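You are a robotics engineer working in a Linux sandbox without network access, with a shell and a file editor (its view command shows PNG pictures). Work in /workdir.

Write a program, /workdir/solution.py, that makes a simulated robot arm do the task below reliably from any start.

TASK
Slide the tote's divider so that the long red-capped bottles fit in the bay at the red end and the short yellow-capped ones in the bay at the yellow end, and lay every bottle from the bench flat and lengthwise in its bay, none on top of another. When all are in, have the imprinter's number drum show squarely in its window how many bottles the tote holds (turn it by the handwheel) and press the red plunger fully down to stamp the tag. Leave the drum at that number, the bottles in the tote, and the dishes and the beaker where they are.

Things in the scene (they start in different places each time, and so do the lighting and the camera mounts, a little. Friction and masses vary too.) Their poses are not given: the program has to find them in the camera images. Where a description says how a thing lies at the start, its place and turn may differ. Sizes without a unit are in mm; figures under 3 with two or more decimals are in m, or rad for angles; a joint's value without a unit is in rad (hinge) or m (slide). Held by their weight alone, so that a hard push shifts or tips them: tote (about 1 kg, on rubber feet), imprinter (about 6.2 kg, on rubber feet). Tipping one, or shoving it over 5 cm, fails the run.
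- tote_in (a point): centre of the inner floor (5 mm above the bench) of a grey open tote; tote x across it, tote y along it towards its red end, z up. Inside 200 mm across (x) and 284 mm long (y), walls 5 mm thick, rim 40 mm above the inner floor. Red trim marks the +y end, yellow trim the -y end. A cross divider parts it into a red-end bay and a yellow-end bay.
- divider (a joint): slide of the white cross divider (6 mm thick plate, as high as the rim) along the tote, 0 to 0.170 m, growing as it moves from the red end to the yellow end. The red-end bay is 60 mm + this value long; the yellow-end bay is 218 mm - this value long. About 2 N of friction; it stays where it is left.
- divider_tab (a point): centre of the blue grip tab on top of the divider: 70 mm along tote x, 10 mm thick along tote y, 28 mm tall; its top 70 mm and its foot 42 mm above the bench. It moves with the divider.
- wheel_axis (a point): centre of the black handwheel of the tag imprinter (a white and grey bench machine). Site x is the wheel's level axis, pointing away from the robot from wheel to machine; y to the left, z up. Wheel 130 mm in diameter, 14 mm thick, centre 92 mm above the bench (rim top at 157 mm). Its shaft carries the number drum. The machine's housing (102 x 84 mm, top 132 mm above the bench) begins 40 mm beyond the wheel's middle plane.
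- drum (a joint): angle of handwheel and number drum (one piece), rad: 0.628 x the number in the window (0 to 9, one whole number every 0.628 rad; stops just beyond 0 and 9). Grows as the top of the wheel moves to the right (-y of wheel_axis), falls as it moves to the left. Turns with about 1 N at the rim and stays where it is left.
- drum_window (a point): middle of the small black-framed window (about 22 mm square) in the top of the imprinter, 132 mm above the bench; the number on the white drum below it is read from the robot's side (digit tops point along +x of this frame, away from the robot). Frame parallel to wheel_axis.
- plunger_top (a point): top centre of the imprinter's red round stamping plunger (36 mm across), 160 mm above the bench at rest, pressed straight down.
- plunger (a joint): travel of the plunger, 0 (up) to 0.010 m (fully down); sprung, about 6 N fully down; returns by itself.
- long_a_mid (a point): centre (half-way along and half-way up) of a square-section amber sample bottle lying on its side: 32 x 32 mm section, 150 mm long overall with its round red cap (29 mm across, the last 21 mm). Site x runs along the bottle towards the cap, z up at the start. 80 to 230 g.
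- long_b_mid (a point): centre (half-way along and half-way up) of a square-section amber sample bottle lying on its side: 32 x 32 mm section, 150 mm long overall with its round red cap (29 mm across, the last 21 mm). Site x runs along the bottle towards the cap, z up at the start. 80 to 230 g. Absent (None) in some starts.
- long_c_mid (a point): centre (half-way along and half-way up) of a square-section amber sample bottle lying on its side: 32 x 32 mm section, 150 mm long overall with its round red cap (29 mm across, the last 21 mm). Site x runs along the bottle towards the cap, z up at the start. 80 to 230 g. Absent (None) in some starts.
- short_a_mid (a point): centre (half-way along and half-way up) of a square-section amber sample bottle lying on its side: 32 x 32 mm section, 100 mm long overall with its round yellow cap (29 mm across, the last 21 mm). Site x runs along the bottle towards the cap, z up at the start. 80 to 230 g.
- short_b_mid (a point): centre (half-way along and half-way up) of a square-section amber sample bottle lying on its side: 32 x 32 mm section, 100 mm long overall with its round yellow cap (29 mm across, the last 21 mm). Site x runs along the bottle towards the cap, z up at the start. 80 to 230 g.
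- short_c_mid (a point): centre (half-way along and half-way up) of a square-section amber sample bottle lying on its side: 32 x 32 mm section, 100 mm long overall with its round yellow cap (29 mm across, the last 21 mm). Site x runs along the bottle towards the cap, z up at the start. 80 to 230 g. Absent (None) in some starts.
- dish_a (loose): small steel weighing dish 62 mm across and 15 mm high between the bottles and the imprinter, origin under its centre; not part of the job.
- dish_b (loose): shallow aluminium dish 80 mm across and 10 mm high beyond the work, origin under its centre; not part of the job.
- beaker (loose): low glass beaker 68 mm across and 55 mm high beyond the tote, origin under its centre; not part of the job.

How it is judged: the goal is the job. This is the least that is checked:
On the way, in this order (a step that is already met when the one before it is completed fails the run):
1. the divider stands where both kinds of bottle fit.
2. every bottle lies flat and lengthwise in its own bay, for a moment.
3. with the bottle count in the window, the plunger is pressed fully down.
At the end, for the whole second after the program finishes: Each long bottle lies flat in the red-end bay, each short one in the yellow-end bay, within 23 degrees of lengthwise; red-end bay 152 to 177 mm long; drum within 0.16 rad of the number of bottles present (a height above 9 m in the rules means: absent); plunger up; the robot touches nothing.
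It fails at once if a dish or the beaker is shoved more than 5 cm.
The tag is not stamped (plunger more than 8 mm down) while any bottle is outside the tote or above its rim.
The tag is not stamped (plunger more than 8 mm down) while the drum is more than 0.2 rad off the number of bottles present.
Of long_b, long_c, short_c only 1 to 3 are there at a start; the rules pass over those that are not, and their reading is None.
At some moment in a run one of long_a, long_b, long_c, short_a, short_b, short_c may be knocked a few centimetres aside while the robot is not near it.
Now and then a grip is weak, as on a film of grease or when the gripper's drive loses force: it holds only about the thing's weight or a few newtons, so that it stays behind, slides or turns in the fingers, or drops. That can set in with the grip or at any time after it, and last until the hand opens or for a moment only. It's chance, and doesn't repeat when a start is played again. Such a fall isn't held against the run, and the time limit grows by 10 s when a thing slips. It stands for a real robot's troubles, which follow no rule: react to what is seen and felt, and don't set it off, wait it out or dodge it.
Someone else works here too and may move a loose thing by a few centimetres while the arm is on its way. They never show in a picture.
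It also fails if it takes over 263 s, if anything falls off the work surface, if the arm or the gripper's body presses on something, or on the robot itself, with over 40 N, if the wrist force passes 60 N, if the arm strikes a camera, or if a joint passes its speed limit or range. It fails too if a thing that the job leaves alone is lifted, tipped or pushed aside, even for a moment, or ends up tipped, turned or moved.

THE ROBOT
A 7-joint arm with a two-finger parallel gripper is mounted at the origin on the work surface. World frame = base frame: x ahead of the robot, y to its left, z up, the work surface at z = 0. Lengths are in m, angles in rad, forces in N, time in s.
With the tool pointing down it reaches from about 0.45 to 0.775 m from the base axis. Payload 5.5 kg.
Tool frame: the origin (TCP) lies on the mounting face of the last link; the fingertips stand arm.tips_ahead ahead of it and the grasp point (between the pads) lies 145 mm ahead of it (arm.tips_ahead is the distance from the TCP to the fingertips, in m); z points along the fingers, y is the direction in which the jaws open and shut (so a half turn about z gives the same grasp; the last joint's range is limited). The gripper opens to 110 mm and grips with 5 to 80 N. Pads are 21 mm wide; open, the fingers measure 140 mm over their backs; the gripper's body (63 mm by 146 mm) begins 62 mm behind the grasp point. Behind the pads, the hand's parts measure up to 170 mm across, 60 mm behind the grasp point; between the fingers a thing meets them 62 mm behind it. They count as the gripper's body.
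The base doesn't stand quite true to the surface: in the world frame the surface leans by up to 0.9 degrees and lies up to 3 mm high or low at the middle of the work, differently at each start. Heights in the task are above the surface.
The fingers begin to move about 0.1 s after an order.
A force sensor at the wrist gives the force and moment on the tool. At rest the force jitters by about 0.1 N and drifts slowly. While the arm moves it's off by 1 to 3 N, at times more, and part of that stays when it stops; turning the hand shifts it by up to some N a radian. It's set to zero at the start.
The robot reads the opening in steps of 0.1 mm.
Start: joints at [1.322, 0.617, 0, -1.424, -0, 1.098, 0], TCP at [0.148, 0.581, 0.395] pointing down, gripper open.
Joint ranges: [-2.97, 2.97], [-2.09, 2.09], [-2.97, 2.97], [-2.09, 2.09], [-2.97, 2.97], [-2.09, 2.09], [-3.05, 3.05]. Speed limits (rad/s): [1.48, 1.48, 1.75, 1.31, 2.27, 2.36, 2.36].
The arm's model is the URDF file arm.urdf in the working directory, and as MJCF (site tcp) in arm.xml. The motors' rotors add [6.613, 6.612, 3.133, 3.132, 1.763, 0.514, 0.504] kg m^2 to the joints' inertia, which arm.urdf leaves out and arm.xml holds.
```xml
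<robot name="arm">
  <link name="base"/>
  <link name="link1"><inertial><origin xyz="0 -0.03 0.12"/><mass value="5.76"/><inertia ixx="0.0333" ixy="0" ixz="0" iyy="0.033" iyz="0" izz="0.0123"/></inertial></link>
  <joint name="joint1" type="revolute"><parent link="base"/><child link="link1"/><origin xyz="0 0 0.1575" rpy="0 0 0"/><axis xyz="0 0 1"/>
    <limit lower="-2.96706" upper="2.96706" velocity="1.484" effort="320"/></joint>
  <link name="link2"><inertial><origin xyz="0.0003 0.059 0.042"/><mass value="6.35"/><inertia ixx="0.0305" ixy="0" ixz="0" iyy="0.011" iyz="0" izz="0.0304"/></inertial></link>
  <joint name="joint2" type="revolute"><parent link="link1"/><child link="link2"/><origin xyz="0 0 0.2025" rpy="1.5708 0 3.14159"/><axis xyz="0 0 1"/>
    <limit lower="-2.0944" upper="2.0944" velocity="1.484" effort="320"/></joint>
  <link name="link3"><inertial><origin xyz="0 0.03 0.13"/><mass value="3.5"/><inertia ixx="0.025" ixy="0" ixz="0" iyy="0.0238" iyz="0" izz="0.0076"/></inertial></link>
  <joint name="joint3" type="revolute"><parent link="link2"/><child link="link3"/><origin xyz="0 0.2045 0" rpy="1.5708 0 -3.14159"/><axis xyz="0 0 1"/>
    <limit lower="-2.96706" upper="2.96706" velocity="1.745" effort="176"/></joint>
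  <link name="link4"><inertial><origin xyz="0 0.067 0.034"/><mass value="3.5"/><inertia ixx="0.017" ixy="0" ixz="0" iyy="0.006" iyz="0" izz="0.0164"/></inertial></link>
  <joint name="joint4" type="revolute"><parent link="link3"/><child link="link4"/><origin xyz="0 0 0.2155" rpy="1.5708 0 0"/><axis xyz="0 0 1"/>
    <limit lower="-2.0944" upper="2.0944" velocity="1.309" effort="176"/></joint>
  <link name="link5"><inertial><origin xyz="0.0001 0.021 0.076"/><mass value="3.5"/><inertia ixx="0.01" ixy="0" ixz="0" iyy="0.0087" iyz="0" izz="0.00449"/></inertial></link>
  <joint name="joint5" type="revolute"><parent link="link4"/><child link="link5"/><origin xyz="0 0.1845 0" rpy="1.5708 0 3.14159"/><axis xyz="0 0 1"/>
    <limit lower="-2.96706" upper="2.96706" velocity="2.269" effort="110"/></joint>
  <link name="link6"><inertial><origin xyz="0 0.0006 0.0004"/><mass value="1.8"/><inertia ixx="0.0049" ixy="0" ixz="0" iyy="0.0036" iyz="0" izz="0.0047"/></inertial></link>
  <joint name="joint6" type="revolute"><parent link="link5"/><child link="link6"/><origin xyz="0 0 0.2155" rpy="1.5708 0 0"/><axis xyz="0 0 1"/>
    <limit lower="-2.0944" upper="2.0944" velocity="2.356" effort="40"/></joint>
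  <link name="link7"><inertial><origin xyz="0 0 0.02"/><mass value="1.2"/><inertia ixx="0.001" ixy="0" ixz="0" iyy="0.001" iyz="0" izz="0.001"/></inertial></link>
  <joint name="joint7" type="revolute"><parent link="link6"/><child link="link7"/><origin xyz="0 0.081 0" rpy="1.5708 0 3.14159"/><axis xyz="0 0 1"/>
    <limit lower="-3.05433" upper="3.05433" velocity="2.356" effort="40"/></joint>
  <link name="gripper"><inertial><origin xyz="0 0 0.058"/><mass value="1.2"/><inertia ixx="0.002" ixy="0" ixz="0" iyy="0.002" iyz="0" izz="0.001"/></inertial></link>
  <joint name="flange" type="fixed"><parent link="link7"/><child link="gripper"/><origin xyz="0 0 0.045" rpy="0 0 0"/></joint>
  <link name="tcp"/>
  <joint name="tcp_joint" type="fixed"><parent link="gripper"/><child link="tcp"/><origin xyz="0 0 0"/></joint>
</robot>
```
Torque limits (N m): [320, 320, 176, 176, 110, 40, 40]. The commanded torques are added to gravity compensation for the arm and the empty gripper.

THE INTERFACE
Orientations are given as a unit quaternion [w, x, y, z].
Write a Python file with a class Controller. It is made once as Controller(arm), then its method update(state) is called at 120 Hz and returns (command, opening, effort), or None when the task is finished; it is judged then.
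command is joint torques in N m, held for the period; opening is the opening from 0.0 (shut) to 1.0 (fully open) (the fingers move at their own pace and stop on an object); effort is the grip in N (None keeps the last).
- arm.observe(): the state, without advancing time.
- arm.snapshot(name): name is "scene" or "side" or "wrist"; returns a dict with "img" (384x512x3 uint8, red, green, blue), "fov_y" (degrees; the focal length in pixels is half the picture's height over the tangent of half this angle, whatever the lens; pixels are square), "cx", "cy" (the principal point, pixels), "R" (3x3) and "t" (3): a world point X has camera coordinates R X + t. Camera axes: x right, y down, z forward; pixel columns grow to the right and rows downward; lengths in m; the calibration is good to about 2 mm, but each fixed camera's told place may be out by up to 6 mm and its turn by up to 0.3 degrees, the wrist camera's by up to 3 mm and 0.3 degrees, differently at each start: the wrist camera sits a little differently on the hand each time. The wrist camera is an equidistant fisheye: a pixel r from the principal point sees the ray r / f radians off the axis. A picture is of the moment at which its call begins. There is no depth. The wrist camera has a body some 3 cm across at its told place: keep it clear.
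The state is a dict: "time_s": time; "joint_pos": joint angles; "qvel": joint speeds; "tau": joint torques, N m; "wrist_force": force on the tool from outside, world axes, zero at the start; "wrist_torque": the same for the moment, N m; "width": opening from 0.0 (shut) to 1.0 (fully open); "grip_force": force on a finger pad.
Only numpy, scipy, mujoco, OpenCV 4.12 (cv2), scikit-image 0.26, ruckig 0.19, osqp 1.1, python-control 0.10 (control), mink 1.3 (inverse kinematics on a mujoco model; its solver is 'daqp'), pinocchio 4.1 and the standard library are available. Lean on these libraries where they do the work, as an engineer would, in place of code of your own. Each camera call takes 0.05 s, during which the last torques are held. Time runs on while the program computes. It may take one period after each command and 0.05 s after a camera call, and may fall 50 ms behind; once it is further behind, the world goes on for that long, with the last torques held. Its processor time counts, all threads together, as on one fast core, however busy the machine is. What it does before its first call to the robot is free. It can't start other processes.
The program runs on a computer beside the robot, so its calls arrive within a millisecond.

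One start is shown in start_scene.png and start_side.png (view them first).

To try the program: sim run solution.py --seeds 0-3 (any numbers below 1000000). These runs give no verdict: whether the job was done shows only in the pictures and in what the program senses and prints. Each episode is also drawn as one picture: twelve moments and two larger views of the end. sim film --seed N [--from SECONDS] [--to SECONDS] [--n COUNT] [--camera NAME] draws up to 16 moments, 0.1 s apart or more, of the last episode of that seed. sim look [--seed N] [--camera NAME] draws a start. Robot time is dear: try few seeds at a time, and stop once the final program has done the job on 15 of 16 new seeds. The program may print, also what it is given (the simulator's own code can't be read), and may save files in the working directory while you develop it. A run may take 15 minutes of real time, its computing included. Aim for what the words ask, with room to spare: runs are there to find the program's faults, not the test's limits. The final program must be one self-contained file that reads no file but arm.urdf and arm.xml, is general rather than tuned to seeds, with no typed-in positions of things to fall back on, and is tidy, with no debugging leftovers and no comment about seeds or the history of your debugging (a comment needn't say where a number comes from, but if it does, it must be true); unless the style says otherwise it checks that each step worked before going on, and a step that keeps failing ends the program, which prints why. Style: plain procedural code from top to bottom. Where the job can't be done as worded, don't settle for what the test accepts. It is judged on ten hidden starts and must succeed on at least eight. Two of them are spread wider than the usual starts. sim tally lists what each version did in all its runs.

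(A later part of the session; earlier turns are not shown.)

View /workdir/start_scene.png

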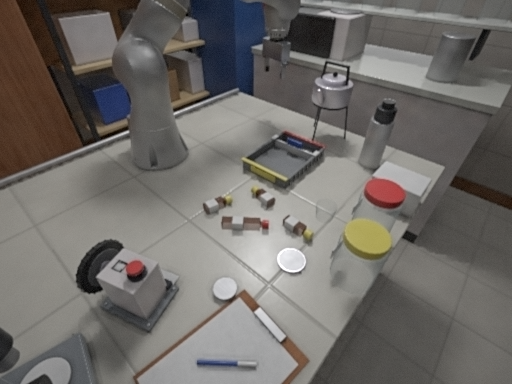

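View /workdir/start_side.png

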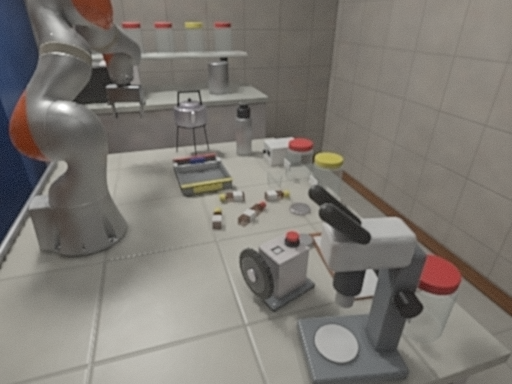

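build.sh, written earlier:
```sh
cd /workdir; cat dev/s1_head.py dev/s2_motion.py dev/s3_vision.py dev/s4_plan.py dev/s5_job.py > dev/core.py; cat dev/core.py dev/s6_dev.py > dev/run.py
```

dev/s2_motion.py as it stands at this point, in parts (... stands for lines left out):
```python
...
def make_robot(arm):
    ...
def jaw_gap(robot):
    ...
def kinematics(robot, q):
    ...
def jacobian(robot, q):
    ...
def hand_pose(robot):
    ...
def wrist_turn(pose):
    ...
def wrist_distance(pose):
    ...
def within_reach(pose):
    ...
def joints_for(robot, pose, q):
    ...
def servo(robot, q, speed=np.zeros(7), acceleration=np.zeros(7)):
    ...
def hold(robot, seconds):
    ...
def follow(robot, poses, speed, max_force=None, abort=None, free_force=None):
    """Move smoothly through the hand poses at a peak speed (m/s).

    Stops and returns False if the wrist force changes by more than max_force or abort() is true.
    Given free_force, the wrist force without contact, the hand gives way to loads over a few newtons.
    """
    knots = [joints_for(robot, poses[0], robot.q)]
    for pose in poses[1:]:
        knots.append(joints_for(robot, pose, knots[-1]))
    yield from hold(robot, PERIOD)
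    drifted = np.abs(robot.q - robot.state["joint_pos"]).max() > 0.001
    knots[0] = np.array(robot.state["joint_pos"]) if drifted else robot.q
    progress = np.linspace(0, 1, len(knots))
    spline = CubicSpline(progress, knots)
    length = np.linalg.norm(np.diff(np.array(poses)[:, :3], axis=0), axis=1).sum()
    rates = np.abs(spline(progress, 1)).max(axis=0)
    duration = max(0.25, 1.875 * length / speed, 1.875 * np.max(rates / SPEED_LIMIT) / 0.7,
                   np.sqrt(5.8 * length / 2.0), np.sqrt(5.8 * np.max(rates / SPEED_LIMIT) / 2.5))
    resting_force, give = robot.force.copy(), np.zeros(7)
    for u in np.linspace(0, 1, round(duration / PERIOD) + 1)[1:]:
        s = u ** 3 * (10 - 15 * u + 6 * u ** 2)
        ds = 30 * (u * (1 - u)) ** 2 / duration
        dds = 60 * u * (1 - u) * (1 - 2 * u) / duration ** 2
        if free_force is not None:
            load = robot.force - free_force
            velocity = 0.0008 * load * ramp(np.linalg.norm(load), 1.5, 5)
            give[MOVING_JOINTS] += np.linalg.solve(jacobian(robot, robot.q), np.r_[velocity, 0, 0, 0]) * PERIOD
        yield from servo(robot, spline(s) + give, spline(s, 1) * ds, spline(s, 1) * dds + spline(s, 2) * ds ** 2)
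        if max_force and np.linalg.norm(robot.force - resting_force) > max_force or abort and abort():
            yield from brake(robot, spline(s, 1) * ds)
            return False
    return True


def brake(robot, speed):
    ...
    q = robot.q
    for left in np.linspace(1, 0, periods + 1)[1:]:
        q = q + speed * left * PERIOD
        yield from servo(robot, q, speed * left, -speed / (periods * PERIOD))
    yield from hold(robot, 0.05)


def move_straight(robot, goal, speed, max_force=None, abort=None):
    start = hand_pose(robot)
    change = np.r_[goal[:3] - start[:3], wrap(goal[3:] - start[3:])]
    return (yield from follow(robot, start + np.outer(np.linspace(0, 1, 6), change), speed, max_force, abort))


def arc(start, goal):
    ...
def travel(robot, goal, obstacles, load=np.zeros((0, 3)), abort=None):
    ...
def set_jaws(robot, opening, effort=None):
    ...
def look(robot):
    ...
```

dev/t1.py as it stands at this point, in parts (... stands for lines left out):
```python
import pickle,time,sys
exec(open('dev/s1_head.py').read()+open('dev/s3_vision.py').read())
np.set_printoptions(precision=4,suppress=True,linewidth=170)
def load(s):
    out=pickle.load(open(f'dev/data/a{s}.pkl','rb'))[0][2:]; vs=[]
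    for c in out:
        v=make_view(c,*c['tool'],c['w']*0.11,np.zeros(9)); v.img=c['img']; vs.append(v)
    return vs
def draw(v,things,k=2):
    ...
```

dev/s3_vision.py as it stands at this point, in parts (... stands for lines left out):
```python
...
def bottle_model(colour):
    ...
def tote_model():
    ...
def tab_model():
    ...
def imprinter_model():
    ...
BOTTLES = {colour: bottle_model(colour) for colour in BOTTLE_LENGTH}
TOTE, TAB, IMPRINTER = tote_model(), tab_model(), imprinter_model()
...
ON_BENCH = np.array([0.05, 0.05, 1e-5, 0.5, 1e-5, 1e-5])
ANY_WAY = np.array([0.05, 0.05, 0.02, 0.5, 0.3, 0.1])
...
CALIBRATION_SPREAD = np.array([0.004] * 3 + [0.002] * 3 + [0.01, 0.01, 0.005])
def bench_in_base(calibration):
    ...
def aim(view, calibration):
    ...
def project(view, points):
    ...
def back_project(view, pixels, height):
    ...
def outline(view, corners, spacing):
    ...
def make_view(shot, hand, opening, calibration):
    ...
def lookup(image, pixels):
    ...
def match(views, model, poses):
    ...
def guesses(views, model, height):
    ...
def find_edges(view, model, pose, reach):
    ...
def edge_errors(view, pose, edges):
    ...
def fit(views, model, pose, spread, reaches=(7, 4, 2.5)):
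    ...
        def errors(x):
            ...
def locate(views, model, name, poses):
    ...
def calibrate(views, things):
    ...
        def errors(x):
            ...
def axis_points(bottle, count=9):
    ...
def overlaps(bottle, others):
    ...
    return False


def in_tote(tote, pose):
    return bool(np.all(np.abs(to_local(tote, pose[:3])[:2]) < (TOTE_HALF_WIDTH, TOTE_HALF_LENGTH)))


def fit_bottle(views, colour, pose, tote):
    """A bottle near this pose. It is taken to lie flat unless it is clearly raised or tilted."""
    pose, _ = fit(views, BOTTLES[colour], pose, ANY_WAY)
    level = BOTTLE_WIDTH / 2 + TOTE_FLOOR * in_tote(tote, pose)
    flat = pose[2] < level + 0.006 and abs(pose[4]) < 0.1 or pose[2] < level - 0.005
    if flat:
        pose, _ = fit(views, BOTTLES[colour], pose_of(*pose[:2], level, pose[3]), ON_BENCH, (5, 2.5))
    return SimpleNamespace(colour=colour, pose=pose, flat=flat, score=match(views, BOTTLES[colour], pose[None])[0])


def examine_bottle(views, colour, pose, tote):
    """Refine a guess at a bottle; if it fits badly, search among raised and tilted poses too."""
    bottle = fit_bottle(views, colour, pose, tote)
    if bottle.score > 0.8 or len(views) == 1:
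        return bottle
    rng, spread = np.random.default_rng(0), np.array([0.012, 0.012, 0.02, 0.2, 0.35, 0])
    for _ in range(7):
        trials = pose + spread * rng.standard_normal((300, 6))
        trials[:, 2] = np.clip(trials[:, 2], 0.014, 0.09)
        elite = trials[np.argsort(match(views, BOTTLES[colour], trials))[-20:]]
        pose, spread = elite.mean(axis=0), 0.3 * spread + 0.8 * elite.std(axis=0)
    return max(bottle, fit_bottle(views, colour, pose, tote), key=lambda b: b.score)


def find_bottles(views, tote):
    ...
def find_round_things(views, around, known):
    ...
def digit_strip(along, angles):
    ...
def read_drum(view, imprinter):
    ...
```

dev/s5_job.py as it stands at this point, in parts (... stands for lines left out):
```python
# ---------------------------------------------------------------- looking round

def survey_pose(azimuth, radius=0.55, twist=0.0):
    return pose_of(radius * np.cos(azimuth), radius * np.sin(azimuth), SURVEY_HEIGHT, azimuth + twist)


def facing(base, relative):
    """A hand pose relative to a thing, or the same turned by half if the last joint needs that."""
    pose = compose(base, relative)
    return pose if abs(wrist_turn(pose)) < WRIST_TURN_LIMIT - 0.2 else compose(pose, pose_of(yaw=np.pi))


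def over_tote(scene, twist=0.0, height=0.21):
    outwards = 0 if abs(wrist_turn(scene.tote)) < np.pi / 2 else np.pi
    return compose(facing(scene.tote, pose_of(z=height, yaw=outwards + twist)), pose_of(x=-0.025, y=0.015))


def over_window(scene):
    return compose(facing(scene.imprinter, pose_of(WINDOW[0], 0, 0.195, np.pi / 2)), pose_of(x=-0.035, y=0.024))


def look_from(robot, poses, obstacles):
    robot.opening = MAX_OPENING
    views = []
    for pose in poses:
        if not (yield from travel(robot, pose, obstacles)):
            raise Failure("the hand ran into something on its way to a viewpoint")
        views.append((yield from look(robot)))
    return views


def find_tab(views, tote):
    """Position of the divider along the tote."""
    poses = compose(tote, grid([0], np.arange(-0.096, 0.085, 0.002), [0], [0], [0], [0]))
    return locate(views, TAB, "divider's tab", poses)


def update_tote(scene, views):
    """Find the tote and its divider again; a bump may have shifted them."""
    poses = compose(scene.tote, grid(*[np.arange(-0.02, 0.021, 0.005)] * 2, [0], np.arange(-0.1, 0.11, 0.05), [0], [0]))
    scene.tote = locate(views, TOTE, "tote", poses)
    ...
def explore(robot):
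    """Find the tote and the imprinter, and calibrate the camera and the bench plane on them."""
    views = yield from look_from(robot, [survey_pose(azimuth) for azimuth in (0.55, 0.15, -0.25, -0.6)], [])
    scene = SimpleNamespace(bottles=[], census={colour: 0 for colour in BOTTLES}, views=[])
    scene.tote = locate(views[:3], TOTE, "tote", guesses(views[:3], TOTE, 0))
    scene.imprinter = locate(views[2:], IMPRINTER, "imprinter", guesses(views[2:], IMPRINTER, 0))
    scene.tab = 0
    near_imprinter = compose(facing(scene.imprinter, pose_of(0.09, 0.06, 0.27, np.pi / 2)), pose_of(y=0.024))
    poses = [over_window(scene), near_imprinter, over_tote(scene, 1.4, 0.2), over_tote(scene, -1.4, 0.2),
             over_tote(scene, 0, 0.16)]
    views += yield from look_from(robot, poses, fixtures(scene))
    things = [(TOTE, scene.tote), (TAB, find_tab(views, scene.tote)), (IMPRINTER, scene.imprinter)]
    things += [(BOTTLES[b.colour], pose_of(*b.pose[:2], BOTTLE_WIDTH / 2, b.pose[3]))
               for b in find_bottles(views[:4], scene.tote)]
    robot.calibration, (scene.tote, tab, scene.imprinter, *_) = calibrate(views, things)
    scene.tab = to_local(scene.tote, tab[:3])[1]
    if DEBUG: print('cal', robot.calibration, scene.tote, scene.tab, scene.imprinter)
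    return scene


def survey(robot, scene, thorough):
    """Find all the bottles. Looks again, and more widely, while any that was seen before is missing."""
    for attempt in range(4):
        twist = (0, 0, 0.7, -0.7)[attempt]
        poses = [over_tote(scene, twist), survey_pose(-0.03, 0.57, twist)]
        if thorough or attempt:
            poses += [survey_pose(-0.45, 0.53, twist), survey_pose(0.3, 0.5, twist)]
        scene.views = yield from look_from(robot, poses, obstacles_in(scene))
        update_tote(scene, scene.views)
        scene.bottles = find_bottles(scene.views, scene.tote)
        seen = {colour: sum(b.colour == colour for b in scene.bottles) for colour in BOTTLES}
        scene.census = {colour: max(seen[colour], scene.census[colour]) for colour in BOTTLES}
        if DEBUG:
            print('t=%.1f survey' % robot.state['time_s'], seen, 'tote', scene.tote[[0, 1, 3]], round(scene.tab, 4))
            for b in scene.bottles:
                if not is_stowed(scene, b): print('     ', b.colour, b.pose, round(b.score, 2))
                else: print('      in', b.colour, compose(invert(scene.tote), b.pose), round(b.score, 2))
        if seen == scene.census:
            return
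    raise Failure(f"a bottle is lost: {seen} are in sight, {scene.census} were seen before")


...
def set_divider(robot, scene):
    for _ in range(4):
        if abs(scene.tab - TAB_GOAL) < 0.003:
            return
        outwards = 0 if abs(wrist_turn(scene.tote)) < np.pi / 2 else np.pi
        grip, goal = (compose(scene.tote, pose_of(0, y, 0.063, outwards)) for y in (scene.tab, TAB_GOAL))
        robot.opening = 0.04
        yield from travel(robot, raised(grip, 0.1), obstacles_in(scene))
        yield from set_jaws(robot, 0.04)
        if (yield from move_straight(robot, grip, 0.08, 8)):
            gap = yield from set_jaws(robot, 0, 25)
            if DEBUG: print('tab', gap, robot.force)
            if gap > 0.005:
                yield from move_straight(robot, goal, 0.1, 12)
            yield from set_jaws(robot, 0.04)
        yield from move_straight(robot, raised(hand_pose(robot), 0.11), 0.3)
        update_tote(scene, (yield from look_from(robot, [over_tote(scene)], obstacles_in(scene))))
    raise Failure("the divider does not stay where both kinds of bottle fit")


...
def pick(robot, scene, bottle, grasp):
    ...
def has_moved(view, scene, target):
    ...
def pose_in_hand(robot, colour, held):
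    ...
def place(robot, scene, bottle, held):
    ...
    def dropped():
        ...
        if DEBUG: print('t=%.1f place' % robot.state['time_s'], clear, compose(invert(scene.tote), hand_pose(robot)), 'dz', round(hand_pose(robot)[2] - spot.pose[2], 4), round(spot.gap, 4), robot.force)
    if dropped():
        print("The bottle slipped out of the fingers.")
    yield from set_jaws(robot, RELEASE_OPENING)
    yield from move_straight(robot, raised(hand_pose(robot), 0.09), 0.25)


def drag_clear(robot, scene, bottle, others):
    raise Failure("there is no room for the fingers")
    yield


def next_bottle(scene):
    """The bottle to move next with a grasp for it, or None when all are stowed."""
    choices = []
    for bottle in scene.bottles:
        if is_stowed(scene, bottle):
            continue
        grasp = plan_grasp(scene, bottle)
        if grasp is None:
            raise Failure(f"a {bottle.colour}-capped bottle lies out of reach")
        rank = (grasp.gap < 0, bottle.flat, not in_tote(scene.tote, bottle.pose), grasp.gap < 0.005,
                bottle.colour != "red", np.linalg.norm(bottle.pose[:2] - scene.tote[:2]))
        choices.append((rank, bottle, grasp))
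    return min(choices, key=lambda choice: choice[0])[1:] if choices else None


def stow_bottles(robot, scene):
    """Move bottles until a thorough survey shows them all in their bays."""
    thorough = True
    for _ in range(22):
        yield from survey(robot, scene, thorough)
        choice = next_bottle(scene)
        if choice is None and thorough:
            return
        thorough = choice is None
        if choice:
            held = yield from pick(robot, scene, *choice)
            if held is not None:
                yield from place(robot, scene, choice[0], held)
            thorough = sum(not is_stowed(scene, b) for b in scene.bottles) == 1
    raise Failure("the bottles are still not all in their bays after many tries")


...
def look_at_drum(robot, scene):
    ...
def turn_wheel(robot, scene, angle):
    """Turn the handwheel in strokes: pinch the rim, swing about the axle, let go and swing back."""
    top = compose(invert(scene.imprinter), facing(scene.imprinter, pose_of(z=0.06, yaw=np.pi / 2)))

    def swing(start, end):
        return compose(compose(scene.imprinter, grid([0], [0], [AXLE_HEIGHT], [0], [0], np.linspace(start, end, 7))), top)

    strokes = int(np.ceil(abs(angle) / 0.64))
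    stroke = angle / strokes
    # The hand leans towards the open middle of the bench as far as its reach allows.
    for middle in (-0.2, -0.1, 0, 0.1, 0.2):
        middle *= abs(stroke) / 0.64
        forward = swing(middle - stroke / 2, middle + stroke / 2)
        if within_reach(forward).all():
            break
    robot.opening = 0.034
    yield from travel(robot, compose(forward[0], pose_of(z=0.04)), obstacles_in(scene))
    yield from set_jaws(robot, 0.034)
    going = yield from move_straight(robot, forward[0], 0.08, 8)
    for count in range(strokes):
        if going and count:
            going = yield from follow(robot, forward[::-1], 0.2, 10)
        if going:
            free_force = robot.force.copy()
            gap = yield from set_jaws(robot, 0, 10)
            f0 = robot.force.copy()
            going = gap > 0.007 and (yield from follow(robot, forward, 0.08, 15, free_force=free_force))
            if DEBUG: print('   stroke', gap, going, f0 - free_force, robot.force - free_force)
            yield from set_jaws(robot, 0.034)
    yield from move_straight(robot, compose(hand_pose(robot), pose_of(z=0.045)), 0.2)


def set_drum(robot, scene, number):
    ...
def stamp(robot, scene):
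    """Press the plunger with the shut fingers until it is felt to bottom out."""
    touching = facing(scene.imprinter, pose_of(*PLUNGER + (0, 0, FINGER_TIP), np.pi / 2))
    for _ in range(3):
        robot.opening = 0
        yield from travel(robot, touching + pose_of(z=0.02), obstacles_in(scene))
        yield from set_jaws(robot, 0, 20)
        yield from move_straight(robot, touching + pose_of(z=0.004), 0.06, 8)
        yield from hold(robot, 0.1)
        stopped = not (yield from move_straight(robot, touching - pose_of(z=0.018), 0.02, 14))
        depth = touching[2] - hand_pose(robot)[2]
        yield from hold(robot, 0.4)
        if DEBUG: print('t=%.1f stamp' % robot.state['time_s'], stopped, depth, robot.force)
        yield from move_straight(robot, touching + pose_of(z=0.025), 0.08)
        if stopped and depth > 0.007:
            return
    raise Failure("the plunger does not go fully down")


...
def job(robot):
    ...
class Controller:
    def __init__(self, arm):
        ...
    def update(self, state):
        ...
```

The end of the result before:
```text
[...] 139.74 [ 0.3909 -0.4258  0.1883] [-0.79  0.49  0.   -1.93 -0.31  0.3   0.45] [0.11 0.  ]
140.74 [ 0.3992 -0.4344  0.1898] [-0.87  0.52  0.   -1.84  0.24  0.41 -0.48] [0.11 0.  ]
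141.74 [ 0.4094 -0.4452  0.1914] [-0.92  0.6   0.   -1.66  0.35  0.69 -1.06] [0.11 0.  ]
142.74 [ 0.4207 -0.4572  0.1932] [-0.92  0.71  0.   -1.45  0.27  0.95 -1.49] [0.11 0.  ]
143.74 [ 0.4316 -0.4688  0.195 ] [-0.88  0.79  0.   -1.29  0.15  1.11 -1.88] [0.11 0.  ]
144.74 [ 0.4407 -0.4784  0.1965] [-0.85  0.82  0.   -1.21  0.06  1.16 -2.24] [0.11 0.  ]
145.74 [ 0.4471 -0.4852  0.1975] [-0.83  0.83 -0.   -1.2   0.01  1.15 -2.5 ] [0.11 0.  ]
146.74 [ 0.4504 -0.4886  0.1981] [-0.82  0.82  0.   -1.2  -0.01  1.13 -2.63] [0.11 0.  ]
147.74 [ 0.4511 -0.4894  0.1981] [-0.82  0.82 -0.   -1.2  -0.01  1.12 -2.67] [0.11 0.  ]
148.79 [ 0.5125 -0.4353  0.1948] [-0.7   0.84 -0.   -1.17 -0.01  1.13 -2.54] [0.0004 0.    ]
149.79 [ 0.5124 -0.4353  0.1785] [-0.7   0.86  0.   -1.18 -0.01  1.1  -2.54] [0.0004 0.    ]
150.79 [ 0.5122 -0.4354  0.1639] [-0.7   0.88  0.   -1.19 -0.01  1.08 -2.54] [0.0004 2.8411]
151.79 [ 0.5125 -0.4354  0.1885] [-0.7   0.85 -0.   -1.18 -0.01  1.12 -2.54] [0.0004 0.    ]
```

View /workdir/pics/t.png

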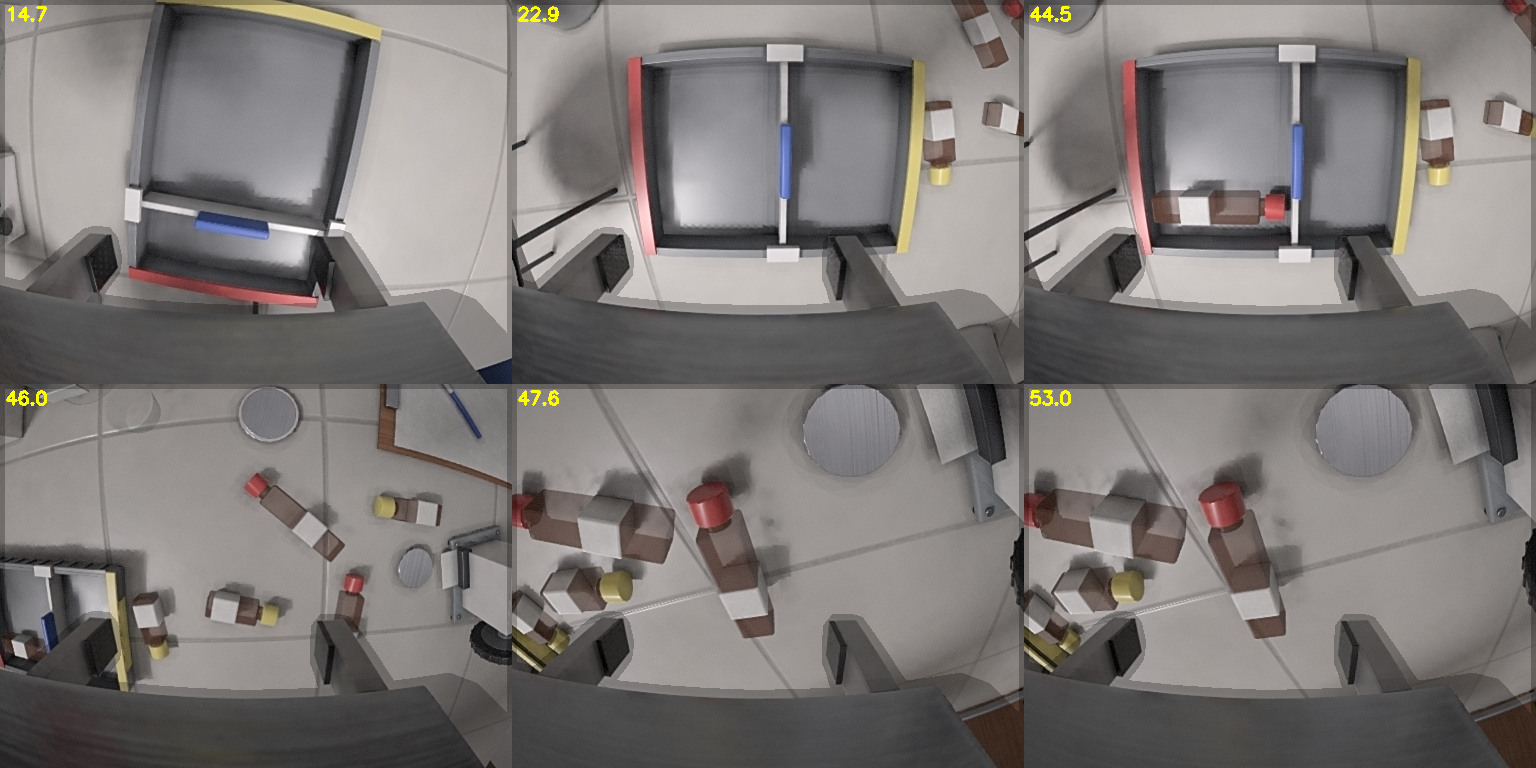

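```bash
cd /workdir; cat > dev/ed.py <<'E'
def sub(s,a,b):
    assert a in s, a
    return s.replace(a,b)
def between(s,a,b,new):
    i=s.index(a); j=s.index(b,i) if b else len(s); return s[:i]+new+s[j:]
E
python - <<'E'
exec(open('dev/ed.py').read())
s=open('dev/s2_motion.py').read()
s=between(s,"    progress = np.linspace(0, 1, len(knots))","    resting_force, give",'''    # Each stretch of the path takes as long as its slowest joint, or the hand's speed, demands.
    lengths = np.linalg.norm(np.diff(np.array(poses)[:, :3], axis=0), axis=1)
    turns = np.abs(np.diff(knots, axis=0) / SPEED_LIMIT).max(axis=1)
    times = np.r_[0, np.cumsum(np.maximum(lengths / speed, turns / 0.7) + 1e-4)]
    spline = CubicSpline(times / times[-1], knots)
    duration = max(0.25, 1.875 * times[-1], np.sqrt(2.9 * lengths.sum()), np.sqrt(2.3 * turns.sum()),
                   1.875 * np.abs(spline(np.linspace(0, 1, 50), 1) / SPEED_LIMIT).max() / 0.8)
''')
s=sub(s,"def move_straight(robot, goal, speed, max_force=None, abort=None):","def move_straight(robot, goal, speed, max_force=None, abort=None, free_force=None):")
s=sub(s,"    return (yield from follow(robot, start + np.outer(np.linspace(0, 1, 6), change), speed, max_force, abort))","    poses = start + np.outer(np.linspace(0, 1, 6), change)\n    return (yield from follow(robot, poses, speed, max_force, abort, free_force))")
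s=sub(s,"velocity = 0.0008 * load","velocity = 0.001 * load")
open('dev/s2_motion.py','w').write(s)

s=open('dev/s3_vision.py').read()
s=between(s,"def fit_bottle","def examine_bottle",'''def fit_bottle(views, colour, guess, tote):
    """A bottle near this pose. It is taken to lie flat unless raised or tilted it fits clearly better."""
    model = BOTTLES[colour]
    free, free_edges = fit(views, model, guess, ANY_WAY)
    level = BOTTLE_WIDTH / 2 + TOTE_FLOOR * in_tote(tote, free)
    nearly_flat = abs(free[2] - level) < 0.006 and abs(free[4]) < 0.1
    start = free if nearly_flat else guess
    lying, lying_edges = fit(views, model, pose_of(*start[:2], level, start[3]), ON_BENCH)
    flat = nearly_flat or lying_edges > 0.85 * free_edges or free[2] < level - 0.003
    pose = lying if flat else free
    return SimpleNamespace(colour=colour, pose=pose, flat=flat, score=match(views, model, pose[None])[0])


''')
open('dev/s3_vision.py','w').write(s)

s=open('dev/s5_job.py').read()
s=between(s,"def facing(","def look_from",'''def over_tote(scene, twist=0.0, height=0.21):
    pose = compose(scene.tote, pose_of(z=height, yaw=outward_yaw(scene.tote) + twist))
    return compose(pose, pose_of(x=-0.025, y=0.015))


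def outward_yaw(tote):
    """Yaw of a hand, relative to the tote, with its jaws along the tote and its camera on the far side."""
    return 0 if abs(wrist_turn(tote)) < np.pi / 2 else np.pi


def axle_yaw(imprinter):
    """Yaw of a hand, relative to the imprinter, with its jaws along the axle.

    The camera is on the left, over the open bench, if the last joint's range allows.
    """
    return np.pi / 2 if abs(wrist_turn(imprinter) + np.pi / 2) < WRIST_TURN_LIMIT - 0.05 else -np.pi / 2


def over_window(scene, height=0.195, back=0.035):
    pose = compose(scene.imprinter, pose_of(WINDOW[0], 0, height, axle_yaw(scene.imprinter)))
    return compose(pose, pose_of(x=-back, y=0.024))


''')
s=sub(s,'''    near_imprinter = compose(facing(scene.imprinter, pose_of(0.09, 0.06, 0.27, np.pi / 2)), pose_of(y=0.024))
    poses = [over_window(scene), near_imprinter, over_tote''','''    aside = compose(scene.imprinter, pose_of(0.05, 0.1, 0.25, np.pi / 3))
    poses = [over_window(scene), aside, over_tote''')
s=sub(s,"def over_window(scene, height=0.195, back=0.035):","def over_window(scene):")
s=sub(s,"0, height, axle_yaw","0, 0.195, axle_yaw"); s=sub(s,"x=-back, y","x=-0.035, y")
s=sub(s,'''        poses = [over_tote(scene, twist), survey_pose(-0.03, 0.57, twist)]
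        if thorough or attempt:
            poses += [survey_pose(-0.45, 0.53, twist), survey_pose(0.3, 0.5, twist)]
''','''        if thorough or attempt:
            others = [survey_pose(*place, twist) for place in ((0.25, 0.5), (-0.05, 0.61), (-0.4, 0.52))]
        else:
            x, y = np.mean([b.pose[:2] for b in scene.bottles if not is_stowed(scene, b)], axis=0)
            others = [survey_pose(np.arctan2(y, x), np.clip(np.hypot(x, y) - 0.03, 0.46, 0.62))]
        poses = [over_tote(scene, twist)] + others
''')
s=sub(s,'''        outwards = 0 if abs(wrist_turn(scene.tote)) < np.pi / 2 else np.pi
        grip, goal = (compose(scene.tote, pose_of(0, y, 0.063, outwards)) for y in (scene.tab, TAB_GOAL))''','''        grip, goal = (compose(scene.tote, pose_of(0, y, 0.063, outward_yaw(scene.tote))) for y in (scene.tab, TAB_GOAL))''')
s=sub(s,'''            gap = yield from set_jaws(robot, 0, 25)
            if DEBUG: print('tab', gap, robot.force)
            if gap > 0.005:
                yield from move_straight(robot, goal, 0.1, 12)
''','''            free_force = robot.force.copy()
            if (yield from set_jaws(robot, 0, 6)) > 0.005:
                yield from move_straight(robot, goal, 0.07, 7, free_force=free_force)
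            if DEBUG: print('tab', jaw_gap(robot), robot.force - free_force, hand_pose(robot) - goal)
''')
s=sub(s,'''            thorough = sum(not is_stowed(scene, b) for b in scene.bottles) == 1
''','''            thorough = held is None or sum(not is_stowed(scene, b) for b in scene.bottles) == 1
''')
s=sub(s,"    top = compose(invert(scene.imprinter), facing(scene.imprinter, pose_of(z=0.06, yaw=np.pi / 2)))\n","    top = pose_of(z=0.06, yaw=axle_yaw(scene.imprinter))\n")
s=sub(s,"(-0.2, -0.1, 0, 0.1, 0.2)","(-0.16, -0.08, 0, 0.08, 0.16)")
s=sub(s,"facing(scene.imprinter, pose_of(*PLUNGER + (0, 0, FINGER_TIP), np.pi / 2))","compose(scene.imprinter, pose_of(*PLUNGER + (0, 0, FINGER_TIP), axle_yaw(scene.imprinter)))")
s=between(s,"def drag_clear","def next_bottle",'''def drag_clear(robot, scene, bottle, others):
    """Press the shut fingers on a bottle that they can't get round, and slide it towards more room."""
    print("There is no room for the fingers beside a bottle, so it is slid aside.")
    obstacles = obstacles_in(scene, bottle) + others
    end = BOTTLE_LENGTH[bottle.colour] / 2
    moved = bottle.pose + np.c_[ring(0.026), np.zeros((16, 3))]
    body = gaps_to(place_points(moved, grid(np.linspace(-end, end, 7), (-0.016, 0.016), [-0.008])), obstacles)
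    fingers = gaps_to(place_points(moved, grid((-0.02, 0, 0.02), (-0.04, -0.03, 0.03, 0.04), [0])), obstacles)
    shift = moved[np.argmin(10 * crowding(body, 0.002) + crowding(fingers, 0.009))] - bottle.pose
    presses = compose(bottle.pose * (1, 1, 1, 1, 1, 0),
                      grid([-0.012], [0], [BOTTLE_WIDTH / 2 + FINGER_TIP], np.arange(4) * np.pi / 2, [0], [0]))
    room = gaps_to(place_points(presses, hand_points(0)), obstacles)
    press = presses[np.argmin(crowding(room, 0.005) + np.abs(wrist_turn(presses)) + 100 * ~within_reach(presses))]
    robot.opening = 0
    yield from travel(robot, press + pose_of(z=0.05), obstacles)
    yield from set_jaws(robot, 0, 20)
    yield from move_straight(robot, press + pose_of(z=0.006), 0.08, 6)
    pressing = robot.force + (0, 0, 10)
    yield from move_straight(robot, press - pose_of(z=0.01), 0.02, 8)
    ok = yield from move_straight(robot, hand_pose(robot) + shift, 0.04, 20, free_force=pressing)
    if DEBUG: print('   drag', shift, ok, hand_pose(robot) - press, robot.force)
    yield from move_straight(robot, raised(hand_pose(robot), CARRY_HEIGHT), 0.2)


''')
open('dev/s5_job.py','w').write(s)
E
sh dev/build.sh; sim run dev/run.py --seeds 3-6 > dev/out.txt; grep -v "^          \|rejected" dev/out.txt | cut -c1-200
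```

```text
seed 3: ran (126.72 s, 3.92 s of it while the program computed)
  peaks (forces smoothed over 0.04 s; joint_speed as a share of its limit): {'wrist_N': 35.8, 'joint_speed': 0.7}; upsets: ['long_a was moved 25 mm at 3.0 s', 'short_b knocked at 32.9 s']
  printed:
    key 412898
    cal [-0.0024 -0.003  -0.0005 -0.      0.0013 -0.011   0.0026 -0.0129 -0.0193] [ 0.4165  0.271  -0.      0.0458 -0.      0.    ] 0.04508516697500504 [ 0.3403 -0.4121 -0.      0.3268  0.     -0.    
    tab 0.00995076923076923 [-0.4433  1.489   0.0027] [-0.      0.0012 -0.0001  0.      0.      0.    ]
    t=26.6 survey {'red': 2, 'yellow': 2} tote [0.4166 0.2711 0.0455] -0.0248
    t=28.2 pick red [ 0.6046 -0.0881  0.016  -0.0031 -0.     -0.    ] rel [-0.011  0.     0.002 -0.     0.    -0.   ] 0.052 0.0293 1.0 [array([ 0.7326, -0.1421,  0.005 ]), array([ 0.7346, -0.1361,  0.
       grip False True 0.03168 45.63760626807834 [0.0682 6.2568 7.8107]
       t=31.1 in hand [ 0.011 -0.    -0.006  0.    -0.    -0.   ] [ 0.0109 -0.0005 -0.0064  0.0001 -0.048  -0.0071] 41 [0.7324 0.7331] [ 0.2485 -0.2034 -1.6322] [-0.0039  0.0094  0.0039] 45.0 0.0317
       t=34.1 in hand [ 0.011 -0.    -0.006  0.    -0.    -0.   ] [ 0.0111 -0.0004 -0.0067 -0.0029 -0.0549 -0.0139] 39 [0.6375 0.6565] [-0.0388 -0.6517 -1.7835] [0.0148 0.0267 0.0091] 45.0 0.0317
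    t=35.9 place True [-0.058   0.0711  0.0277 -1.5708  0.     -0.    ] dz 0.0008 0.006 [ 0.0123 -0.1304 -0.6928]
    t=40.5 survey {'red': 2, 'yellow': 2} tote [0.4167 0.2711 0.0454] -0.0245
    t=42.3 pick red [ 0.59   -0.234   0.016   4.8041 -0.     -0.    ] rel [-0.05   0.     0.002  0.     0.    -0.   ] 0.052 0.0138 5.2 [array([ 0.674 , -0.244 ,  0.0075]), array([ 0.658 , -0.23  ,  0.
       grip False True 0.03168 45.10121712461114 [ 0.5963 -0.2407  2.2912]
       t=45.2 in hand [ 0.05   0.    -0.006  0.     0.    -0.   ] [ 0.0501 -0.0004 -0.0061  0.0051  0.0149 -0.0282] 36 [0.6917 0.6917] [ 0.0683 -0.4297 -1.4136] [ 0.0185  0.042  -0.    ] 45.0 0.0317
       t=47.2 in hand [ 0.05   0.    -0.006  0.     0.    -0.   ] [ 0.0504  0.0001 -0.0058  0.0001  0.0073 -0.0638] 38 [0.6413 0.6373] [-0.0107 -0.4378 -1.266 ] [0.0308 0.0382 0.0021] 45.0 0.0317
    t=48.9 place True [ 0.058   0.1103  0.0282 -1.5708  0.     -0.    ] dz 0.0012 0.006 [-0.1269 -0.0004 -0.5741]
    t=53.5 survey {'red': 2, 'yellow': 2} tote [0.4167 0.2711 0.0452] -0.0244
    t=54.8 pick yellow [ 0.4325 -0.1337  0.016   6.2178 -0.     -0.    ] rel [ 0.001  0.     0.002  0.     0.    -0.   ] 0.052 0.0678 1.1 []
       grip False True 0.03168 44.8119134195349 [0.5426 7.1728 8.4839]
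       t=57.6 in hand [-0.001  -0.     -0.0056  0.      0.     -0.    ] [-0.0007 -0.0007 -0.0032  0.0086 -0.0226 -0.0186] 14 [0.5591 0.5698] [ 0.0364 -0.1786 -0.9829] [0.0012 0.014  0.0056] 45.0 0.031
       t=60.3 in hand [-0.001  -0.     -0.0056  0.      0.     -0.    ] [-0.0003 -0.0003 -0.0044 -0.0117 -0.0128 -0.0062] 17 [0.4718 0.4688] [ 0.0049 -0.4454 -1.0587] [-0.0188  0.0248 -0.0024] 45.0 0.
    t=62.0 place True [ 0.058  -0.0857  0.0278 -1.5708  0.     -0.    ] dz 0.0012 0.006 [ 0.5268 -0.129  -0.1884]
    t=66.0 survey {'red': 2, 'yellow': 2} tote [0.4167 0.2711 0.0453] -0.0245
    There is no room for the fingers beside a bottle, so it is slid aside.
       drag [ 0.    -0.026  0.     0.     0.     0.   ] True [-0.0003 -0.0253  0.0096 -0.      0.      0.    ] [-0.0271  2.3092 11.5128]
    t=77.8 survey {'red': 2, 'yellow': 2} tote [0.4165 0.2712 0.0455] -0.0248
    t=79.8 pick yellow [0.4796 0.0791 0.016  3.3098 0.     0.    ] rel [ 0.001  -0.      0.002  -3.1416  0.      0.    ] 0.044 0.0039 3.6 []
       grip False True 0.03168 47.97975600998484 [-3.0157  7.4843 13.2271]
       t=82.7 in hand [ 0.001  -0.     -0.006   3.1416 -0.      0.    ] [ 0.0012 -0.0007 -0.0059  3.1353  0.0345 -0.0135] 16 [0.3938 0.346 ] [-0.0759 -0.5262 -1.5124] [-0.0009  0.0179  0.0031] 45.0 0.
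       t=85.1 in hand [ 0.001  -0.     -0.006   3.1416 -0.      0.    ] [ 0.0016 -0.0008 -0.0046  3.1394  0.0212 -0.0027] 16 [0.425  0.3875] [-0.1778 -0.4381 -1.2461] [0.0078 0.0156 0.0058] 45.0 0.031
    t=86.8 place True [-0.     -0.0839  0.0277 -1.5708  0.     -0.    ] dz 0.0008 0.0058 [ 0.4757 -0.1429 -0.7192]
    t=92.4 survey {'red': 2, 'yellow': 2} tote [0.4165 0.2712 0.0455] -0.0249
       drum 8.0 0.94 0.87
       stroke 0.01391076923076923 True [-4.5056 -2.0459  1.558 ] [ 2.8232  1.1459 -0.975 ]
       stroke 0.01391076923076923 True [-4.6174 -1.7359  1.4243] [ 2.8628  1.3294 -0.7617]
       stroke 0.01391076923076923 True [-4.4194 -1.7986  0.8251] [ 2.1286  1.1885 -1.0264]
       stroke 0.01391076923076923 True [-4.1307 -1.8083  1.5862] [ 2.7442  0.8479 -0.8315]
       drum 3.8 0.94 0.78
       stroke 0.014012307692307692 True [-5.0863 -2.0056  2.03  ] [-1.2849  3.3428 -0.8735]
       drum 4.0 0.95 0.7
    t=118.6 stamp True 0.0014794837685435935 [-1.0165  2.9932 18.3092]
    t=121.5 stamp True 0.0014794838690110612 [-1.4488  2.2628 18.1821]
    t=124.5 stamp True 0.0014794838690118384 [-0.5942  3.1915 18.0264]
    Stopped: the plunger does not go fully down.
seed 4: stopped at 17.47 s: the force at the wrist passed 60 N (17.47 s, 0.98 s of it while the program computed)
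  peaks (forces smoothed over 0.04 s; joint_speed as a share of its limit): {'wrist_N': 115.53, 'joint_speed': 0.7}
  printed:
    key 364586
    cal [-0.0022 -0.002  -0.0032  0.0001  0.028  -0.1046 -0.005   0.0128 -0.0999] [ 0.5161  0.3385  0.      0.1894  0.     -0.    ] 0.07275371390343852 [ 0.4274 -0.3666  0.      0.1743  0.      0.    
seed 5: ran (109.02 s, 4.14 s of it while the program computed)
  peaks (forces smoothed over 0.04 s; joint_speed as a share of its limit): {'wrist_N': 15.36, 'joint_speed': 0.71}; upsets: ['short_b knocked at 54.2 s']
  printed:
    key 412374
    cal [-0.0011 -0.0015  0.0025  0.0006 -0.0037 -0.0002  0.0106  0.002   0.0006] [ 0.6244  0.1751 -0.      6.199   0.      0.    ] 0.04351256379338972 [ 0.3998 -0.3402 -0.     -0.0116  0.     -0.    
    tab 0.00995076923076923 [-0.7735  1.4945 -0.3656] [ 0.0001  0.0011 -0.0002  0.     -0.     -0.    ]
    t=25.5 survey {'red': 2, 'yellow': 2} tote [ 0.6244  0.1751 -0.0851] -0.0242
    t=28.1 pick red [ 0.5172 -0.0763  0.016   4.3967  0.      0.    ] rel [-0.011   0.      0.002   3.1416  0.      0.    ] 0.052 0.046 1.3 []
       grip True True 0.03168 44.9975860118866 [0.2012 0.1917 0.2931]
       t=31.2 in hand [-0.011  -0.     -0.002   3.1416 -0.      0.    ] [-0.0105 -0.0006 -0.0014 -3.1394  0.0233 -0.0031] 36 [0.2474 0.1841] [ 0.1603 -0.1578 -2.1254] [ 0.0028 -0.0296 -0.002 ] 45.0 0.
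       t=35.4 in hand [-0.011  -0.     -0.002   3.1416 -0.      0.    ] [-0.0108 -0.001  -0.0003 -3.1323 -0.0062  0.0077] 29 [0.275  0.1998] [ 0.3727 -1.0278 -2.1904] [-0.0849 -0.0222  0.0359] 45.0 0.
    t=37.1 place True [-0.058   0.0494  0.0242 -1.5708 -0.      0.    ] dz 0.0012 0.006 [ 0.6026 -0.5515 -1.4296]
    t=41.3 survey {'red': 2, 'yellow': 2} tote [ 0.6244  0.1751 -0.0842] -0.0243
    t=42.7 pick red [ 0.6257 -0.1897  0.016   5.7692 -0.     -0.    ] rel [-0.011  0.     0.002 -0.     0.     0.   ] 0.052 0.0202 1.1 [array([ 0.6197, -0.2917,  0.0075]), array([ 0.6197, -0.2897,  0.
       grip True True 0.03168 44.98417317867279 [ 0.6217 -0.5787 -0.4103]
       t=45.7 in hand [ 0.011  0.    -0.002  0.     0.    -0.   ] [ 0.011  -0.0004 -0.0022 -0.0042 -0.046  -0.0098] 44 [0.7252 0.689 ] [ 0.7354 -0.7267 -1.1719] [-0.0364 -0.0494  0.0278] 45.0 0.0317
       t=48.0 in hand [ 0.011  0.    -0.002  0.     0.    -0.   ] [ 0.0112 -0.0004 -0.0025 -0.0048 -0.0498 -0.0138] 38 [0.7625 0.7625] [ 0.6082 -1.0014 -0.8473] [-0.086  -0.0343  0.047 ] 45.0 0.0317
    t=49.7 place True [ 0.058   0.0714  0.0244 -1.5708 -0.      0.    ] dz 0.0014 0.006 [ 0.1411 -0.7562 -0.0056]
    t=53.9 survey {'red': 2, 'yellow': 2} tote [ 0.6243  0.1751 -0.0843] -0.0243
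    t=55.5 pick yellow [ 0.6809 -0.0919  0.016   0.8575 -0.     -0.    ] rel [ 0.001  0.     0.002 -0.     0.     0.   ] 0.052 0.0315 1.2 []
       grip True True 0.03168 44.962154030799866 [ 0.2733 -0.136   1.4366]
       t=58.6 in hand [-0.001 -0.    -0.002  0.    -0.    -0.   ] [-0.0004 -0.0003  0.0008  0.0004 -0.0361 -0.0287] 15 [0.6299 0.637 ] [ 0.4341 -0.1577 -1.1814] [-0.0477 -0.0296 -0.0114] 45.0 0.0317
       t=62.0 in hand [-0.001 -0.    -0.002  0.    -0.    -0.   ] [ 0.0001 -0.0007  0.0022 -0.0037 -0.0294 -0.0152] 22 [0.5937 0.5948] [ 0.33   -1.0413 -0.9482] [-0.0787 -0.0234  0.039 ] 45.0 0.0317
    t=63.8 place True [-0.058  -0.0856  0.0236 -1.5708 -0.      0.    ] dz 0.0006 0.006 [ 0.7364 -0.768   0.1226]
    t=67.7 survey {'red': 2, 'yellow': 2} tote [ 0.6243  0.1751 -0.0845] -0.0243
    t=71.0 pick yellow [ 0.4144 -0.2155  0.016   1.9571 -0.     -0.    ] rel [ 0.001 -0.     0.002  0.     0.    -0.   ] 0.052 0.0173 1.6 []
       grip True True 0.03168 44.97819006443024 [-0.4044 -0.4751  0.9782]
       t=74.1 in hand [-0.001 -0.    -0.002  0.     0.    -0.   ] [-0.0007 -0.0001 -0.0012 -0.0047 -0.0301 -0.0358] 20 [0.6058 0.6135] [-0.2884 -0.2098 -1.496 ] [-0.0143  0.0004  0.0047] 45.0 0.0317
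       t=79.1 in hand [-0.001 -0.    -0.002  0.     0.    -0.   ] [-0.0005 -0.0003 -0.0004 -0.0102 -0.0297 -0.0307] 22 [0.617  0.6176] [ 0.104  -1.019  -1.9298] [-0.0948 -0.0467  0.04  ] 45.0 0.0317
    t=80.9 place True [ 0.058  -0.0856  0.0246 -1.5708 -0.      0.    ] dz 0.0016 0.006 [ 0.4104 -0.4512 -0.6984]
    t=86.5 survey {'red': 2, 'yellow': 2} tote [ 0.6244  0.1751 -0.0849] -0.0242
       drum 7.34 0.97 0.53
       stroke 0.01391076923076923 True [-1.5467  0.1448  0.4605] [-0.7641  1.9155  0.0165]
       stroke 0.01391076923076923 True [-1.962   0.0066  1.3242] [-0.9592  0.8234 -0.6331]
       stroke 0.01391076923076923 True [-1.5306  0.0079  0.218 ] [-1.1688  0.7759 -0.7294]
       stroke 0.01391076923076923 True [-1.8847 -0.066   0.4672] [-1.0964  0.9841  0.1196]
       drum 4.06 0.96 0.72
    t=106.6 stamp True 0.0108930027420088 [-1.1584  2.0164 15.5307]
    Done: 4 bottles stowed and the tag stamped.
seed 6: ran (134.28 s, 5.36 s of it while the program computed)
  peaks (forces smoothed over 0.04 s; joint_speed as a share of its limit): {'wrist_N': 16.45, 'joint_speed': 0.7}; upsets: ['long_a knocked at 19.1 s']
  printed:
    key 381550
    cal [-0.0033 -0.0028 -0.0018  0.0009  0.0001 -0.0075  0.0016  0.0112  0.0044] [ 0.4791  0.3313  0.      6.2326 -0.     -0.    ] 0.07507533373778423 [ 0.4129 -0.3372  0.      5.8421  0.     -0.    
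    tab 0.00995076923076923 [ 0.0707  1.4765 -0.1579] [ 0.0002  0.0019 -0.0001 -0.     -0.      0.    ]
    t=26.6 survey {'red': 3, 'yellow': 3} tote [ 0.479   0.3313 -0.0505] -0.0242
    t=29.1 pick red [ 0.5649  0.0169  0.016   1.2283 -0.     -0.    ] rel [-0.011  0.     0.002 -0.     0.     0.   ] 0.052 0.0431 1.3 []
       grip True True 0.03168 44.995797872543335 [0.0456 0.1467 0.6834]
       t=32.2 in hand [ 0.011 -0.    -0.002  0.     0.    -0.   ] [ 0.011  -0.0002 -0.0033  0.0006 -0.0531 -0.0176] 40 [0.7625 0.725 ] [-0.063   0.1476 -1.534 ] [-0.0524 -0.0136 -0.0094] 45.0 0.0317
       t=36.5 in hand [ 0.011 -0.    -0.002  0.     0.    -0.   ] [ 0.0112 -0.0002 -0.0034 -0.0036 -0.0609 -0.0131] 37 [0.76  0.725] [-0.3092 -1.3061 -1.4862] [-0.0393  0.0439 -0.0413] 45.0 0.0317
    t=38.3 place True [-0.058   0.0714  0.0236 -1.5708 -0.      0.    ] dz 0.0006 0.006 [ 0.1856 -0.6967 -1.0493]
    t=42.9 survey {'red': 3, 'yellow': 3} tote [ 0.4791  0.3312 -0.0499] -0.0241
    t=44.5 pick red [ 0.6731  0.0345  0.016   5.5449 -0.     -0.    ] rel [-0.011  0.     0.002  0.     0.     0.   ] 0.052 0.046 1.2 []
       grip True True 0.03168 44.99938130378723 [-0.0303 -0.6536  0.1674]
       t=47.5 in hand [ 0.011  0.    -0.002  0.     0.    -0.   ] [ 0.011  -0.0005 -0.0022 -0.0012 -0.043  -0.012 ] 41 [0.7625 0.725 ] [ 0.0382 -0.6083 -1.2522] [-0.0151 -0.0058 -0.0374] 45.0 0.0317
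       t=49.4 in hand [ 0.011  0.    -0.002  0.     0.    -0.   ] [ 0.011  -0.0003 -0.0054 -0.0047 -0.0396 -0.0122] 42 [0.7625 0.7625] [-0.3008 -0.8936 -1.1625] [-0.0555 -0.0157 -0.031 ] 45.0 0.0317
    t=51.1 place True [ 0.058   0.0715  0.0271 -1.5708 -0.      0.    ] dz 0.0041 0.006 [-0.3397 -0.7485  1.3471]
    t=55.5 survey {'red': 3, 'yellow': 3} tote [ 0.4791  0.3312 -0.0502] -0.0241
    t=56.9 pick red [ 0.6435 -0.1029  0.016   0.5235 -0.     -0.    ] rel [-0.011 -0.     0.002 -0.     0.     0.   ] 0.052 0.0497 1.2 [array([ 0.7755, -0.1369,  0.0075])]
       grip True True 0.03168 44.9943083524704 [ 0.2991 -0.3766  0.5002]
       t=59.9 in hand [ 0.011 -0.    -0.002  0.     0.    -0.   ] [ 0.011  -0.0003 -0.0028 -0.0025 -0.0545 -0.0176] 39 [0.7625 0.725 ] [ 0.3733 -0.1991 -1.8859] [-0.0383 -0.0574 -0.0243] 45.0 0.0317
       t=63.6 in hand [ 0.011 -0.    -0.002  0.     0.    -0.   ] [ 0.0112 -0.0002 -0.0031 -0.0098 -0.0579 -0.0197] 38 [0.6121 0.6125] [-0.5297 -1.3559 -1.8522] [-0.0195 -0.024  -0.0376] 45.0 0.0317
    t=65.4 place True [-0.      0.0715  0.024  -1.5708 -0.      0.    ] dz 0.001 0.0059 [-0.0344 -1.1495 -1.0801]
    t=70.0 survey {'red': 3, 'yellow': 3} tote [ 0.479   0.3312 -0.0504] -0.0239
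    t=71.8 pick yellow [ 0.4856  0.0879  0.016   1.1912 -0.     -0.    ] rel [ 0.001  0.     0.002 -0.     0.     0.   ] 0.052 0.031 1.3 []
       grip True True 0.03168 44.967421889305115 [-0.0966  0.0784 -0.3412]
       t=74.8 in hand [-0.001 -0.    -0.002  0.     0.    -0.   ] [-0.0012  0.0002 -0.0026 -0.0012 -0.0379 -0.0428] 11 [0.5442 0.5498] [ 0.0428  0.0847 -1.3963] [ 0.0311 -0.0094  0.0065] 45.0 0.0317
       t=78.7 in hand [-0.001 -0.    -0.002  0.     0.    -0.   ] [-0.0001 -0.0007  0.0015 -0.0058 -0.0238 -0.0051] 25 [0.6453 0.6125] [-0.4521 -0.7618 -1.3865] [-0.0393 -0.0121 -0.0352] 45.0 0.0317
    t=80.5 place True [-0.058  -0.0855  0.0236 -1.5708 -0.      0.    ] dz 0.0006 0.006 [ 0.0177 -0.6671 -0.563 ]
    t=85.0 survey {'red': 3, 'yellow': 3} tote [ 0.4792  0.3313 -0.0504] -0.0239
    t=87.0 pick yellow [ 0.514  -0.2295  0.016   1.6801 -0.      0.    ] rel [ 0.001  -0.      0.002  -3.1416 -0.12    0.    ] 0.052 0.0089 2.5 [array([ 0.624 , -0.3275,  0.0275])]
       grip True True 0.03168 45.091644449803425 [-0.0618 -1.0713  0.9429]
       t=90.1 in hand [ 0.0008  0.     -0.0021 -3.1416 -0.12    0.    ] [ 0.001  -0.0002 -0.0022  3.1329 -0.0905 -0.002 ] 22 [0.4663 0.4893] [-0.3618 -0.9333 -0.9767] [ 0.1505  0.013  -0.0399] 45.0 0.
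       t=91.8 in hand [ 0.0008  0.     -0.0021 -3.1416 -0.12    0.    ] [ 0.0011 -0.0004 -0.0019  3.1353 -0.0937 -0.0033] 25 [0.4543 0.4574] [-0.5464 -1.1855 -0.8626] [ 0.1936 -0.0092 -0.0504] 45.0 0.
    t=93.6 place True [ 0.058  -0.0834  0.024  -1.5708 -0.12   -0.    ] dz 0.001 0.006 [-0.3422 -0.9291 -0.3823]
    t=98.5 survey {'red': 3, 'yellow': 3} tote [ 0.4791  0.3313 -0.0507] -0.0239
    t=99.9 pick yellow [ 0.6022 -0.2548  0.016   2.0237  0.      0.    ] rel [ 0.001  -0.      0.002  -3.1416  0.      0.    ] 0.052 0.0266 1.2 [array([ 0.7482, -0.1828,  0.0275]), array([ 0.7542, -0.
       grip True True 0.03168 44.99985873699188 [-0.1317 -0.8334 -0.2543]
       t=102.9 in hand [ 0.001   0.     -0.002  -3.1416  0.      0.    ] [ 0.0009 -0.0002 -0.0051 -3.1333  0.0308  0.0481] 19 [0.4723 0.5   ] [-0.369  -0.8762 -1.4963] [-0.0289  0.0118 -0.0404] 45.0 0
       t=104.7 in hand [ 0.001   0.     -0.002  -3.1416  0.      0.    ] [ 0.0011 -0.0004 -0.004  -3.1374  0.0371  0.0336] 22 [0.4607 0.5   ] [-0.4767 -0.9626 -1.518 ] [-0.0198  0.0009 -0.0247] 45.0 0
    t=106.5 place True [-0.     -0.0835  0.0238 -1.5708 -0.      0.    ] dz 0.0008 0.0059 [-0.2512 -0.934  -0.5648]
    t=112.2 survey {'red': 3, 'yellow': 3} tote [ 0.4791  0.3313 -0.0505] -0.0244
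       drum 7.34 0.98 0.53
       stroke 0.014012307692307692 True [-1.762   0.2792  0.6814] [-1.3086 -2.8043  1.3171]
       stroke 0.014012307692307692 True [-1.3558  1.0205  0.1426] [-1.3081 -2.9932  1.4221]
       drum 6.01 0.91 0.85
    t=125.3 stamp True 0.006003000418836862 [-1.9722  1.9717 16.2299]
    t=128.6 stamp True 0.006003000475449383 [-1.6405  1.4386 16.2208]
    t=131.9 stamp True 0.006003000475448994 [-1.4237  2.0601 16.5035]
    Stopped: the plunger does not go fully down.
seed 3 drawn, picture: /workdir/pics/film_22_3.png
seed 4 drawn, picture: /workdir/pics/film_22_4.png
seed 5 drawn, picture: /workdir/pics/film_22_5.png
seed 6 drawn, picture: /workdir/pics/film_22_6.png
4 run
```

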